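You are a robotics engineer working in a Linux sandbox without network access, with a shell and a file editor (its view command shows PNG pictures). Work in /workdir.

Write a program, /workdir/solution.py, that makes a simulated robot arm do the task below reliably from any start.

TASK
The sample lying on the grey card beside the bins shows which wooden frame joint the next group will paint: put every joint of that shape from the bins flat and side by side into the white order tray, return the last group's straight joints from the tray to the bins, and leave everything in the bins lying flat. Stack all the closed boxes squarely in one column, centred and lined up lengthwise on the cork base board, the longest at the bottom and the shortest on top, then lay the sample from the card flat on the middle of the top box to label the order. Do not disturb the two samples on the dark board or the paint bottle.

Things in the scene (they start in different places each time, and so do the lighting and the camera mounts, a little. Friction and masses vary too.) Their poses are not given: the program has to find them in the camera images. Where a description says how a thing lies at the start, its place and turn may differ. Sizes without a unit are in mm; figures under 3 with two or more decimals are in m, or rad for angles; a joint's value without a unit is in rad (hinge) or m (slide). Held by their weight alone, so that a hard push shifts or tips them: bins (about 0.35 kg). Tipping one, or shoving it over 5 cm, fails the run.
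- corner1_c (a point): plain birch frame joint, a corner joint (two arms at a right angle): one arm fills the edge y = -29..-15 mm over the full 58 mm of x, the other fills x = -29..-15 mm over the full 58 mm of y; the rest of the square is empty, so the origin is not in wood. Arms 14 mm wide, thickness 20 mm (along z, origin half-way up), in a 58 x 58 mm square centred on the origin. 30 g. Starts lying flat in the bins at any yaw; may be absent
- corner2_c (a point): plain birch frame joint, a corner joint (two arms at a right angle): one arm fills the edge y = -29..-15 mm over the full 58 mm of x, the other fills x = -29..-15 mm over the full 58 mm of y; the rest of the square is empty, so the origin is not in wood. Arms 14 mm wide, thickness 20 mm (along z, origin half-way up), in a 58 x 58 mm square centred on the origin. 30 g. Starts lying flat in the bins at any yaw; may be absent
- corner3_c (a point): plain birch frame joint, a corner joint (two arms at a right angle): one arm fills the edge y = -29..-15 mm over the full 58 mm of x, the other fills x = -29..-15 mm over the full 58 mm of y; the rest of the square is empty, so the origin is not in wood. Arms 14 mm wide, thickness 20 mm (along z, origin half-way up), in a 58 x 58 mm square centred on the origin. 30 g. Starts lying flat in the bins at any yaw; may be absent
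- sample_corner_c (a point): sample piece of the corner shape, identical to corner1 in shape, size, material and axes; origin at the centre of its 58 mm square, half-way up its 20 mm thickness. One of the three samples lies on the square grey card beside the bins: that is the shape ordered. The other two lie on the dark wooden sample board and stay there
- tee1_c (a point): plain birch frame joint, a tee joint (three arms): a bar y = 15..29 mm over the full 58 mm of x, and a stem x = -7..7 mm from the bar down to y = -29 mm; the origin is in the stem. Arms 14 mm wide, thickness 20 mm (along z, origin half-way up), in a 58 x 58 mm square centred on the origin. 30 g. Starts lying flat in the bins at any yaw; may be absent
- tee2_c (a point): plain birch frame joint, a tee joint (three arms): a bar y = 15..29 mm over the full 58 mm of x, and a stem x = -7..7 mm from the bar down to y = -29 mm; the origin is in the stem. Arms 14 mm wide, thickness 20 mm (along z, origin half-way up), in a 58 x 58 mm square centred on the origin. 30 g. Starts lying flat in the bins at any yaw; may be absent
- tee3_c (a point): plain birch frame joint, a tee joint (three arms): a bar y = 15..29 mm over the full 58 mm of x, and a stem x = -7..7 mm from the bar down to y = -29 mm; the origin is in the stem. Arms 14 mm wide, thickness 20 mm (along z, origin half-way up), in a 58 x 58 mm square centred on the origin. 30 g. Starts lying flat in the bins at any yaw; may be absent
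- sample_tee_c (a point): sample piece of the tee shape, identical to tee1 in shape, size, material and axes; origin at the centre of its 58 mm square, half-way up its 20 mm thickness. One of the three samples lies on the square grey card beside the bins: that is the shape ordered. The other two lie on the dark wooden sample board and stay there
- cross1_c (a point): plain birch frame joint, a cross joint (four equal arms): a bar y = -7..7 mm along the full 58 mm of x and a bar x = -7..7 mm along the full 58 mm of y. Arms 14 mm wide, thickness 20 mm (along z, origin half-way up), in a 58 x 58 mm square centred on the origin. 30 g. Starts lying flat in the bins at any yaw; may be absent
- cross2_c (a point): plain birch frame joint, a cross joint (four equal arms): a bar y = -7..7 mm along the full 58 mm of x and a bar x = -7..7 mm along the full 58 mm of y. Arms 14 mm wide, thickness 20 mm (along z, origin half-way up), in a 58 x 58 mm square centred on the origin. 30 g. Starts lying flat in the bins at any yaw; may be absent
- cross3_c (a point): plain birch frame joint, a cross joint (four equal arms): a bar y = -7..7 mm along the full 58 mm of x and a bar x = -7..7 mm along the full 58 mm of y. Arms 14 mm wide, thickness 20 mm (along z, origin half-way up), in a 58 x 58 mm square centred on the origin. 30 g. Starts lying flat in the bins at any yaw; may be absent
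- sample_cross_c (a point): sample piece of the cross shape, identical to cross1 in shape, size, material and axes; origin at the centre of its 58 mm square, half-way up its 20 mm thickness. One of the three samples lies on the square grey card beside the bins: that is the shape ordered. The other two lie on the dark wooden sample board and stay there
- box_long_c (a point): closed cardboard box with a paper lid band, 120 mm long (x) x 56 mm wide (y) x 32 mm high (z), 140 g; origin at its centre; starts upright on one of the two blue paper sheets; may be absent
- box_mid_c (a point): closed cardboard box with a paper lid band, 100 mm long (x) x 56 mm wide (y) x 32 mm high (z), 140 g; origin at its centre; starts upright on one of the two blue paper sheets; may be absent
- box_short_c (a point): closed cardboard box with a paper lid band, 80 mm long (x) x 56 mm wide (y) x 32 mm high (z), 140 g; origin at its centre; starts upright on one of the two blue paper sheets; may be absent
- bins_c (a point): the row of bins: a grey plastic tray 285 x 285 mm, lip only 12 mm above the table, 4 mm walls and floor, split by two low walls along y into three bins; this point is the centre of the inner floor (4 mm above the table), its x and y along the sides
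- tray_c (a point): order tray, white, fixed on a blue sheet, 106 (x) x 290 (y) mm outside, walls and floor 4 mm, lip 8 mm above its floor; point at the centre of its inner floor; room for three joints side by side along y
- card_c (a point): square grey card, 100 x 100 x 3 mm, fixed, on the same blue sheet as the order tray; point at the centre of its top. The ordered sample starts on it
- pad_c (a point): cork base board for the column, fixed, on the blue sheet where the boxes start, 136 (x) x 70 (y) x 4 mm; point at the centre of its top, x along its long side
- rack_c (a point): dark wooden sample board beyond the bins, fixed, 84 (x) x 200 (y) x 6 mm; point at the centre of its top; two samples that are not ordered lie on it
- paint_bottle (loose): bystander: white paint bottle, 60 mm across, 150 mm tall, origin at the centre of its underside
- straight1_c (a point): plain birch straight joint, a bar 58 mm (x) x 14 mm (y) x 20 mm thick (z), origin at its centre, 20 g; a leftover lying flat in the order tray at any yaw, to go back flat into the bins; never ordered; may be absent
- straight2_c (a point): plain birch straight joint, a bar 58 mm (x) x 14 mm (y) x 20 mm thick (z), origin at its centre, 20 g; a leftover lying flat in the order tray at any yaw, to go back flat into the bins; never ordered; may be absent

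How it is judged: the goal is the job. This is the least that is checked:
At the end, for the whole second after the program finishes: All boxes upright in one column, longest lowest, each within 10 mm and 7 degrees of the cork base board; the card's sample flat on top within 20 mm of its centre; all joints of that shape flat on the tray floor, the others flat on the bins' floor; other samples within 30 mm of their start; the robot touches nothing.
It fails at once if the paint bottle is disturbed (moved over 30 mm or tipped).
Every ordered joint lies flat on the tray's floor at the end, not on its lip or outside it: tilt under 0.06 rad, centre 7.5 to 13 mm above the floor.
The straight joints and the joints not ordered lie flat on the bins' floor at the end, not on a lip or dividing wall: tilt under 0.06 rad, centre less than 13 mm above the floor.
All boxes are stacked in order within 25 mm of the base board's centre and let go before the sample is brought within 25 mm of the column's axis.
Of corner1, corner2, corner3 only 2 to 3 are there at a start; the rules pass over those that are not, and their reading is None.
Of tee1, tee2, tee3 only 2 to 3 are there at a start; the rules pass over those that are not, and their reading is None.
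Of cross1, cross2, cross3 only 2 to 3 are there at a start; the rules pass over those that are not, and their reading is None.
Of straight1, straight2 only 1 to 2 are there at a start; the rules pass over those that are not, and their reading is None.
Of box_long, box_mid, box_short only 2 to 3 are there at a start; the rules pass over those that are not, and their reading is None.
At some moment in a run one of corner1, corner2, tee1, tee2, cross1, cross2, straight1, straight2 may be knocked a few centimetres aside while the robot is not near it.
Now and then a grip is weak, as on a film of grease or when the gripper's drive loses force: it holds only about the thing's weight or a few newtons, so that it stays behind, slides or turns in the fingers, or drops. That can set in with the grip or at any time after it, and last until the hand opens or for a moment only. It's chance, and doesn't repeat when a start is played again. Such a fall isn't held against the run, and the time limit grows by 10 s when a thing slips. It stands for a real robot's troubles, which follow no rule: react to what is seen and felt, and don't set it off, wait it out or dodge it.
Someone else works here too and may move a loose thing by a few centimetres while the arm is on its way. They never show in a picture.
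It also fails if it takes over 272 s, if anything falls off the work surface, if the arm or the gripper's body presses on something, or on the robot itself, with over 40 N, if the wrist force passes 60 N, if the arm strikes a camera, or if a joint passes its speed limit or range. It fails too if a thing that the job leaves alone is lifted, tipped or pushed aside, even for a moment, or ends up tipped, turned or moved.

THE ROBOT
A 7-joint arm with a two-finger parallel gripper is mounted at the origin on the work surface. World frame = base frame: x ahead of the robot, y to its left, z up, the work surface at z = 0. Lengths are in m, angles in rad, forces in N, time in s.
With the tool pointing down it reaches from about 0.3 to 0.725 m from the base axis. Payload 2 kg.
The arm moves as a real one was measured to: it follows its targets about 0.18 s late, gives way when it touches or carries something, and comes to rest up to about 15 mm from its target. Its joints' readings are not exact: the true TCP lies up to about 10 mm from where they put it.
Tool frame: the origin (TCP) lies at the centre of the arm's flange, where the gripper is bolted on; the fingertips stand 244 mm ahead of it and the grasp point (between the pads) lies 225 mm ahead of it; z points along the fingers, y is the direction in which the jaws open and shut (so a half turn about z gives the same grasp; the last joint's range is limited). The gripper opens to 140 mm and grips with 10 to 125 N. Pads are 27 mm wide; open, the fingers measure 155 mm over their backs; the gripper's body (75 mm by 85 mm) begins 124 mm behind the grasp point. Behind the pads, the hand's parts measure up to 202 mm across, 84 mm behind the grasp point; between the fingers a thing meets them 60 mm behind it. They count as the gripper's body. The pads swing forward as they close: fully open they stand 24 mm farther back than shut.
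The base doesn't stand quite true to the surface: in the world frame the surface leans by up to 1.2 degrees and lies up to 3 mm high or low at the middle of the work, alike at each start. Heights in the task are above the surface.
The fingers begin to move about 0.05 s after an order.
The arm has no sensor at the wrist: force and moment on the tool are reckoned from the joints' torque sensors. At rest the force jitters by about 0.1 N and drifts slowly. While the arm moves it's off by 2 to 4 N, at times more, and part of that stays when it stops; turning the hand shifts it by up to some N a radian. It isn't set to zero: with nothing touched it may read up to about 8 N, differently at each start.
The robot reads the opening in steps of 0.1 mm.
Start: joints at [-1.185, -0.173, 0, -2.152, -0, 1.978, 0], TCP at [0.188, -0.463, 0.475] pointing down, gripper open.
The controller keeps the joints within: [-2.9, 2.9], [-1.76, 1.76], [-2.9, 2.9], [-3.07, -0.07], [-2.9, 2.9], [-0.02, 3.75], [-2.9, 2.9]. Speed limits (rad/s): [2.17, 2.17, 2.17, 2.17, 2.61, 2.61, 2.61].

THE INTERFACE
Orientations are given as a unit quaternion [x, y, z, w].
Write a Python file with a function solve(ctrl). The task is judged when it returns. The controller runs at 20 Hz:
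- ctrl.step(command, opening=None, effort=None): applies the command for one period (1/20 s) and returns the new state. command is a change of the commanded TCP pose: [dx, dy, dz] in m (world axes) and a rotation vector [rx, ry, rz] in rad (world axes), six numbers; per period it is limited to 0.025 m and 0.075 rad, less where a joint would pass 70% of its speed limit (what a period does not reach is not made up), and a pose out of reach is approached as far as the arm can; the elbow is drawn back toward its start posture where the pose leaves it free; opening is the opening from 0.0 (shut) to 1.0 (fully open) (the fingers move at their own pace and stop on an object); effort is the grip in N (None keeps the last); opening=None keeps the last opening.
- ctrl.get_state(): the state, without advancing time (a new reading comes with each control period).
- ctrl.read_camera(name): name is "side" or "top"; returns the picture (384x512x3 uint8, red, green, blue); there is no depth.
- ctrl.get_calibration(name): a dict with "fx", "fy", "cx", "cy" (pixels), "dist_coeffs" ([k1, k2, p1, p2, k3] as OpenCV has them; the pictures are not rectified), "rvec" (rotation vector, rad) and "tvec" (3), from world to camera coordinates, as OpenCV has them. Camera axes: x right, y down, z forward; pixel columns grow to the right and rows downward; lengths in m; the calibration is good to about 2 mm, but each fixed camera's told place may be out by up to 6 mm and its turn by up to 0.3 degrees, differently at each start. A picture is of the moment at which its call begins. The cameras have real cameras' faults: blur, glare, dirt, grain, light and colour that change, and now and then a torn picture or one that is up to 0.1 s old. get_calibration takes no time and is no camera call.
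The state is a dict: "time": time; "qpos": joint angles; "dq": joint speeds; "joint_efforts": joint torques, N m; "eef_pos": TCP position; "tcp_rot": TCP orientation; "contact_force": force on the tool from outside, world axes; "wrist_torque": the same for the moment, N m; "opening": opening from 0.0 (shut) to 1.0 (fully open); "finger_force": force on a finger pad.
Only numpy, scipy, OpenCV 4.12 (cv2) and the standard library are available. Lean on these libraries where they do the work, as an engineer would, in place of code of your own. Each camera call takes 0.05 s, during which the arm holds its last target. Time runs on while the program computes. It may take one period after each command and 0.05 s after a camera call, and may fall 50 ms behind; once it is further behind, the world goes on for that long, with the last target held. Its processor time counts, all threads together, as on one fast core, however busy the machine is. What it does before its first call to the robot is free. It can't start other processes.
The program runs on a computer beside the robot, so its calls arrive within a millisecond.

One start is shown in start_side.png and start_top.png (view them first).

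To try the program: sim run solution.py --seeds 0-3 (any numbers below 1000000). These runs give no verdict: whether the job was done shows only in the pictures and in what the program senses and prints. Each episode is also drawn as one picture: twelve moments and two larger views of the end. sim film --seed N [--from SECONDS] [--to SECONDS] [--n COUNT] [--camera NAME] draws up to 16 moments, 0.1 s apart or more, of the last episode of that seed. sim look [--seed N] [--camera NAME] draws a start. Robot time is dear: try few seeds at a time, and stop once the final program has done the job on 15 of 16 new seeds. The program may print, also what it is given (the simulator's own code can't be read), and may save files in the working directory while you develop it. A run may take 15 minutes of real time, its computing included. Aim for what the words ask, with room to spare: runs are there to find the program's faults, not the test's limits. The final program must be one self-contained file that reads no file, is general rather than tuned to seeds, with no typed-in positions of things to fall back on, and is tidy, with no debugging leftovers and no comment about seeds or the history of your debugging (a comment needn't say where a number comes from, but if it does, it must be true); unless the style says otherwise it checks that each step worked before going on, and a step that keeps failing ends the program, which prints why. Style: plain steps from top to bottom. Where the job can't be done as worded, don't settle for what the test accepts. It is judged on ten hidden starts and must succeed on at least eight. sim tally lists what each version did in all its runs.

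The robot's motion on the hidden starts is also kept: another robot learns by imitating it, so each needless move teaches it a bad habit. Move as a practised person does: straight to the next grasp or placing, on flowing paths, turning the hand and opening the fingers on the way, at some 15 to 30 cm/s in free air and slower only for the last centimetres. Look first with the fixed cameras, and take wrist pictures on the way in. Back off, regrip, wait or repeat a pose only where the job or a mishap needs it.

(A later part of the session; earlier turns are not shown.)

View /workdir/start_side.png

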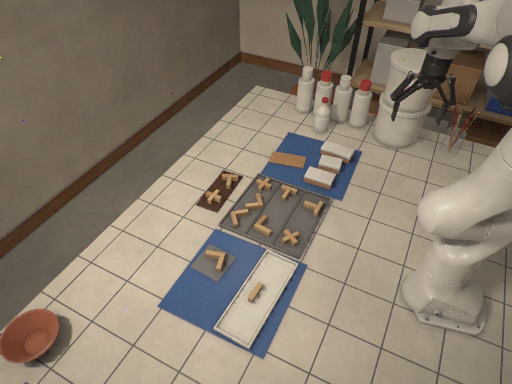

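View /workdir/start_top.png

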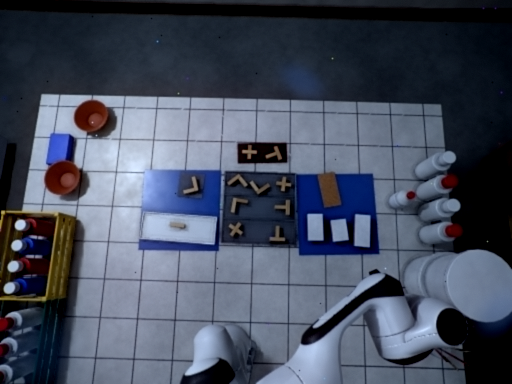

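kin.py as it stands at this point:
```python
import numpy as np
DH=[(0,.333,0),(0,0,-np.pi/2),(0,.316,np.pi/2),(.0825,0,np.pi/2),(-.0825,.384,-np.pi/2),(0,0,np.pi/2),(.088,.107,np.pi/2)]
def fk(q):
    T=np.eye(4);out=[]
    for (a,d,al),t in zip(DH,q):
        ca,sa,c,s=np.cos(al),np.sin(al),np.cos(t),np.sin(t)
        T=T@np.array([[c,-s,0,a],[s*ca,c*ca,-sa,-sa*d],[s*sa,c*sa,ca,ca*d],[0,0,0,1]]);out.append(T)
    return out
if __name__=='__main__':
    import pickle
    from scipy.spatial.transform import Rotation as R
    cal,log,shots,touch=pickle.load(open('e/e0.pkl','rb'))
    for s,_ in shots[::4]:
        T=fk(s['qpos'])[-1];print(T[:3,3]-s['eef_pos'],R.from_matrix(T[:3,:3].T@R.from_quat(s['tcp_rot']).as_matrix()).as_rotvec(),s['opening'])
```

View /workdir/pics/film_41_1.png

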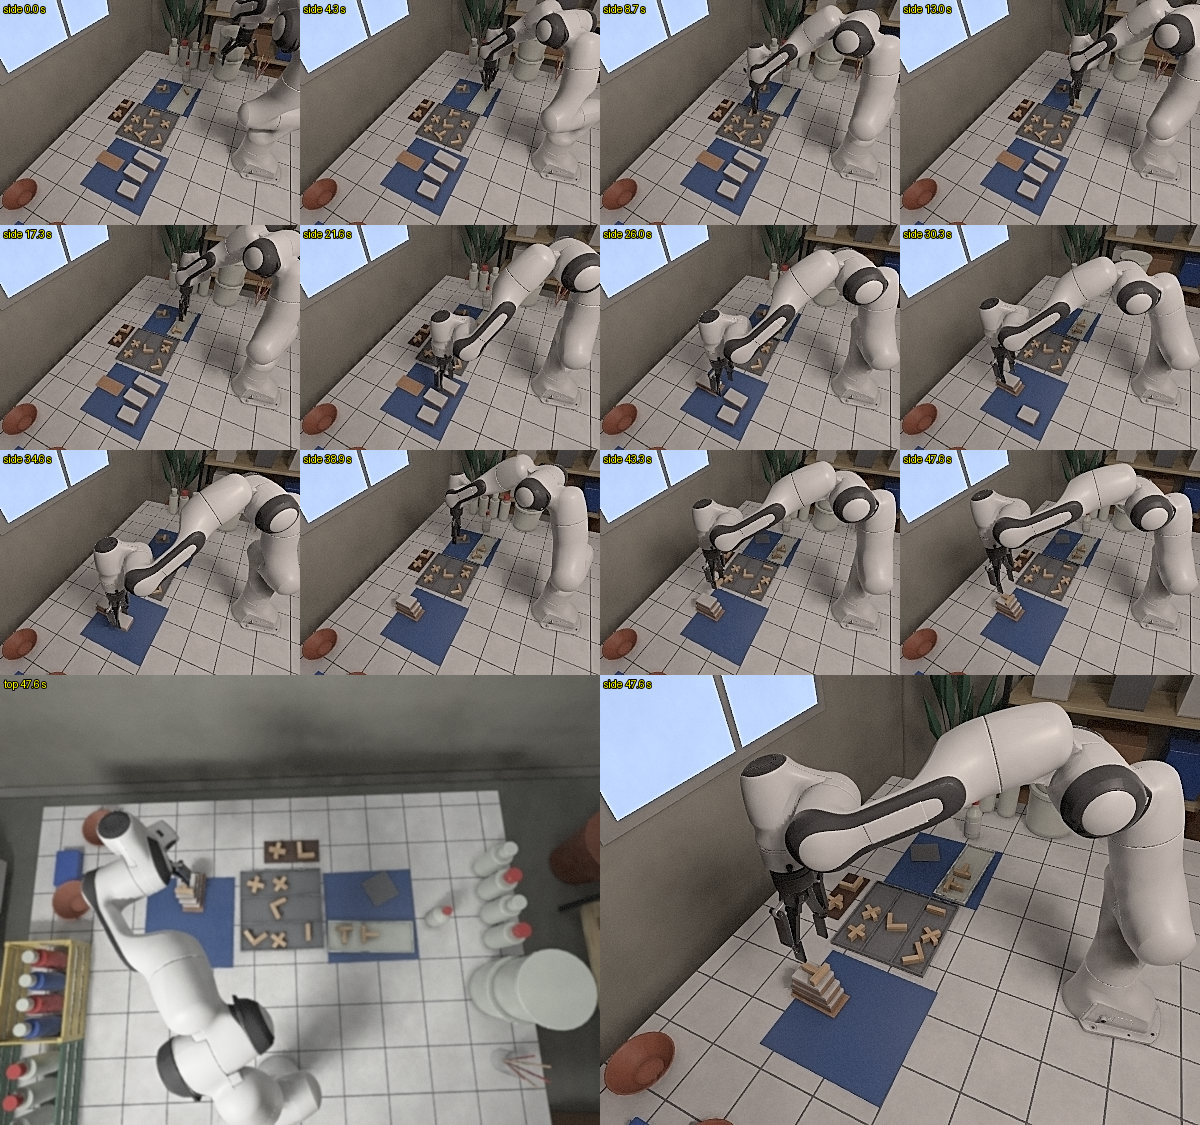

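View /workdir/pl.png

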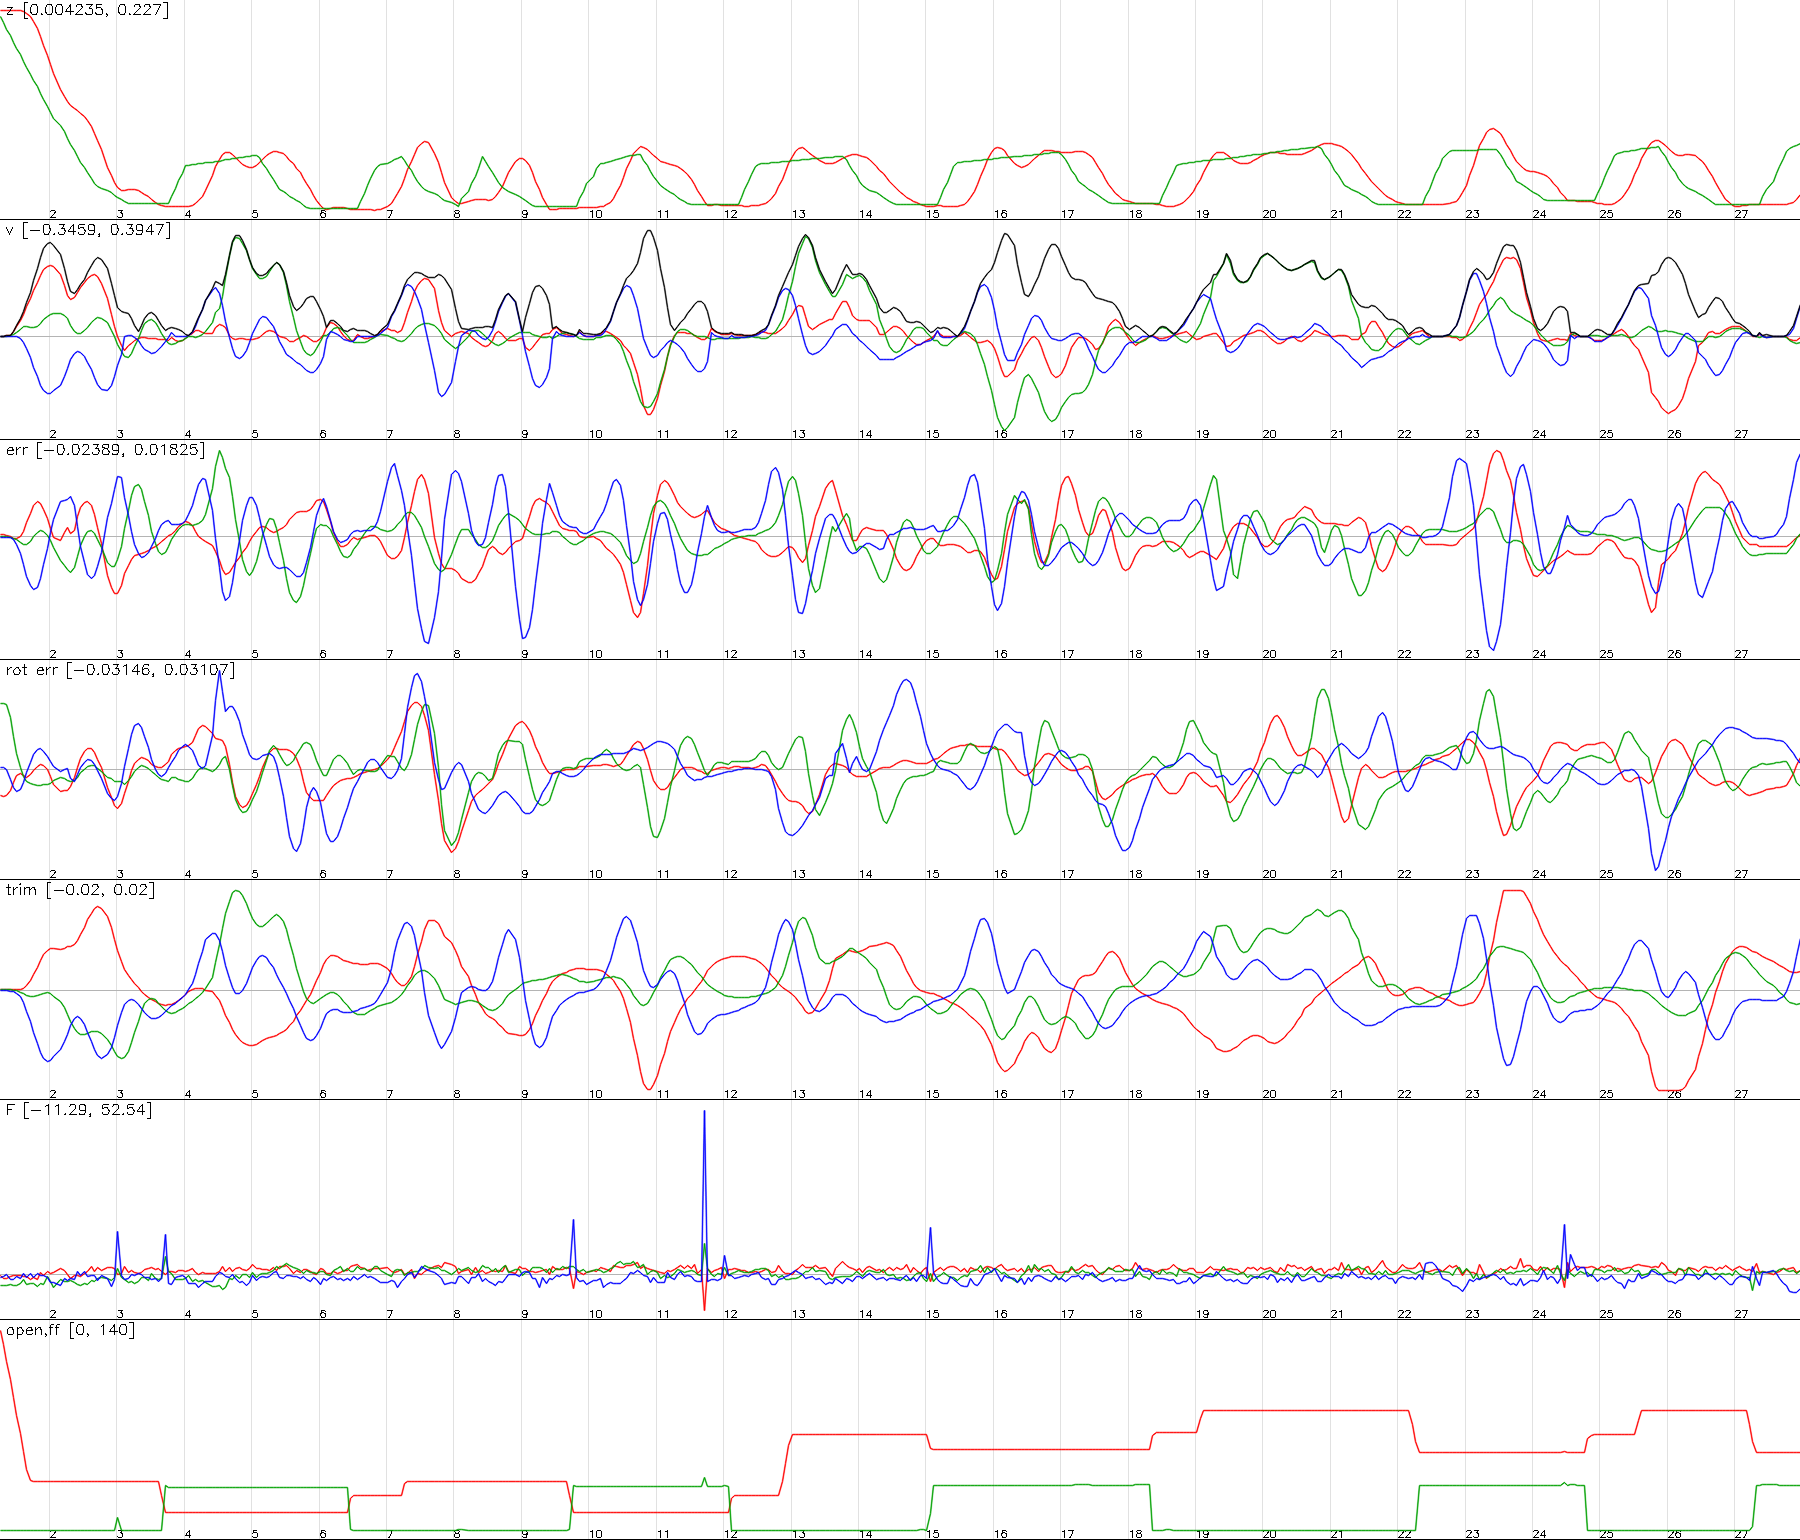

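```bash
cd /workdir; cat > ident.py <<'E'
import pickle,numpy as np,sys,glob
from kin import fk
from scipy.spatial.transform import Rotation as R
from scipy.optimize import least_squares
np.set_printoptions(precision=4,suppress=True,linewidth=160)
MASS=[4.97,.647,3.23,3.59,1.23,1.67,.736+1.1]
COM=[(0,0,0),(0,-.029,0),(.028,.039,-.067),(-.053,.104,.027),(-.012,.041,-.038),(.06,-.014,-.01),(0,0,.03)]
INE=[.009,.02,.03,.025,.025,.004,.012]
def jm(q):
    F=fk(q);z=np.array([f[:3,2] for f in F]);o=np.array([f[:3,3] for f in F]);M=np.zeros((7,7))
    for i in range(7):
        c=F[i][:3,:3]@COM[i]+o[i];Jv=np.cross(z,c-o).T;Jv[:,i+1:]=0;Jw=z.T.copy();Jw[:,i+1:]=0
        M+=MASS[i]*Jv.T@Jv+INE[i]*Jw.T@Jw*(0.3 if i==6 else 1)
    return np.r_[np.cross(z,o[6]-o).T,z.T],M
def data(states,P,Rc):
    t=np.array([s['time'] for s in states]);q=np.array([s['qpos'] for s in states]);dq=np.array([s['dq'] for s in states])
    dq=np.gradient(q,t,axis=0)*0.0+dq;ddq=np.gradient(dq,t,axis=0);X=np.array([s['eef_pos'] for s in states]);Rs=R.from_quat([s['tcp_rot'] for s in states])
    JM=[jm(a) for a in q];fz=np.array([s['contact_force'][2] for s in states])
    ok=(np.convolve(abs(fz-np.median(fz))>3.5,np.ones(7),'same')==0)&(np.convolve(np.r_[0,np.diff(t)]>.06,np.ones(5),'same')==0)
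    ok[:4]=False
    E=[np.c_[np.roll(P,k,0)-X,(Rc[np.maximum(np.arange(len(t))-k,0)]*Rs.inv()).as_rotvec()] for k in range(4)]
    return dict(dq=dq[ok],ddq=ddq[ok],J=np.array([a for a,b in JM])[ok],M=np.array([b for a,b in JM])[ok],E=np.stack(E,1)[ok])
def load():
    out=[]
    cal,log,shots,touch=pickle.load(open('e/e0.pkl','rb'));s0=shots[0][0];C=np.array([c for c,s in log])
    out.append(data([s for c,s in log],C[:,:3],R.from_rotvec(np.outer(C[:,3]+1.185,[0,0,1]))*R.from_rotvec([0,0,-1.185])*R.from_rotvec([np.pi,0,0])))
    for f in glob.glob('r/*.pkl'):
        D=pickle.load(open(f,'rb'));s0=D['pics'][0][1];r=R.from_quat(s0['tcp_rot']);rs=[]
        for l in D['log']: r=R.from_rotvec(l[1][3:])*r;rs.append(r.as_quat())
        out.append(data([l[0] for l in D['log']],s0['eef_pos']+np.cumsum([l[1][:3] for l in D['log']],0),R.from_quat(rs)))
    return {k:np.concatenate([o[k] for o in out]) for k in out[0]}
if __name__=='__main__':
  d=load();J=d['J'];W=np.array([1,1,1,.25,.25,.25])*1e3
  mov=np.linalg.norm(d['dq'],axis=1)>.04
  def model(p,hyb):
    Kq,Dq,Fr=np.exp(p[:7]),p[7:14],p[14:21];Kx=np.repeat(p[21:23],3)*hyb;Dx=np.repeat(p[23:25],3)*hyb
    K=np.diag(Kq)+J.transpose(0,2,1)*Kx@J;Dm=np.diag(Dq)+J.transpose(0,2,1)*Dx@J
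    tau=((d['M']+p[26]*np.eye(7))@d['ddq'][...,None]+Dm@d['dq'][...,None])[...,0]+Fr*np.tanh(d['dq']/np.exp(p[27]))
    e=(J@np.linalg.solve(K,tau[...,None]))[...,0];k=int(np.clip(p[25],0,2.999));f=p[25]-k
    return ((d['E'][:,k]*(1-f)+d['E'][:,k+1]*f-e)*W)[mov]
  for hyb in(0,1):
    p0=np.r_[np.log(np.array([40,30,50,25,35,25,10])*(1 if hyb else 5)),np.array([4,6,5,5,3,2,1])*(1 if hyb else 5),[.5]*7,400,15,37,2,.5,.1,np.log(.01)]
    r=least_squares(lambda p:np.r_[model(p,hyb).ravel(),(p-p0)/(abs(p0)+.5)],p0,loss='soft_l1',x_scale='jac',max_nfev=30);p=r.x
    print(hyb,'K',np.exp(p[:7]),'D',p[7:14],'F',p[14:21],p[21:27],np.exp(p[27]),'\n res',model(p,hyb).std(0),np.median(abs(model(p,hyb)),0))
    print(' D/K',p[7:14]/np.exp(p[:7]),'F/K',p[14:21]/np.exp(p[:7]))
    np.save(f'dyn{hyb}.npy',p)
E
python3 ident.py
```

```text
0 K [2946.5381  734.3674  820.3364  421.714   250.0877 1112.6072  256.015 ] D [ 55.0027  74.1001  15.8519  39.554   21.0333 119.2601   8.691 ] F [ 2.2371  1.8543 -0.0054  1.8576  3.2647 10.7968  5.6421] [400.      15.      37.       2.       3.115   -1.7618] 0.0037575146499514095 
 res [4.2818 2.7061 3.5966 2.0461 1.9712 2.6301] [3.1269 1.8157 2.1141 1.4765 1.1821 1.7256]
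 D/K [0.0187 0.1009 0.0193 0.0938 0.0841 0.1072 0.0339] F/K [ 0.0008  0.0025 -0.      0.0044  0.0131  0.0097  0.022 ]
1 K [51.5491 41.7637 49.863  49.3267 52.9245 30.574  10.0826] D [7.4118 9.9011 3.6698 9.6855 5.3466 2.2347 1.1686] F [0.6522 0.8919 0.4449 1.9598 1.3957 0.6098 0.6858] [517.7428  21.0629  37.2019   2.3321   1.5988  -0.0265] 0.004369670494557398 
 res [2.9708 1.7956 1.7484 1.6369 1.4084 2.3125] [2.0415 1.0057 0.8131 0.85   0.8238 1.4097]
 D/K [0.1438 0.2371 0.0736 0.1964 0.101  0.0731 0.1159] F/K [0.0127 0.0214 0.0089 0.0397 0.0264 0.0199 0.068 ]
```

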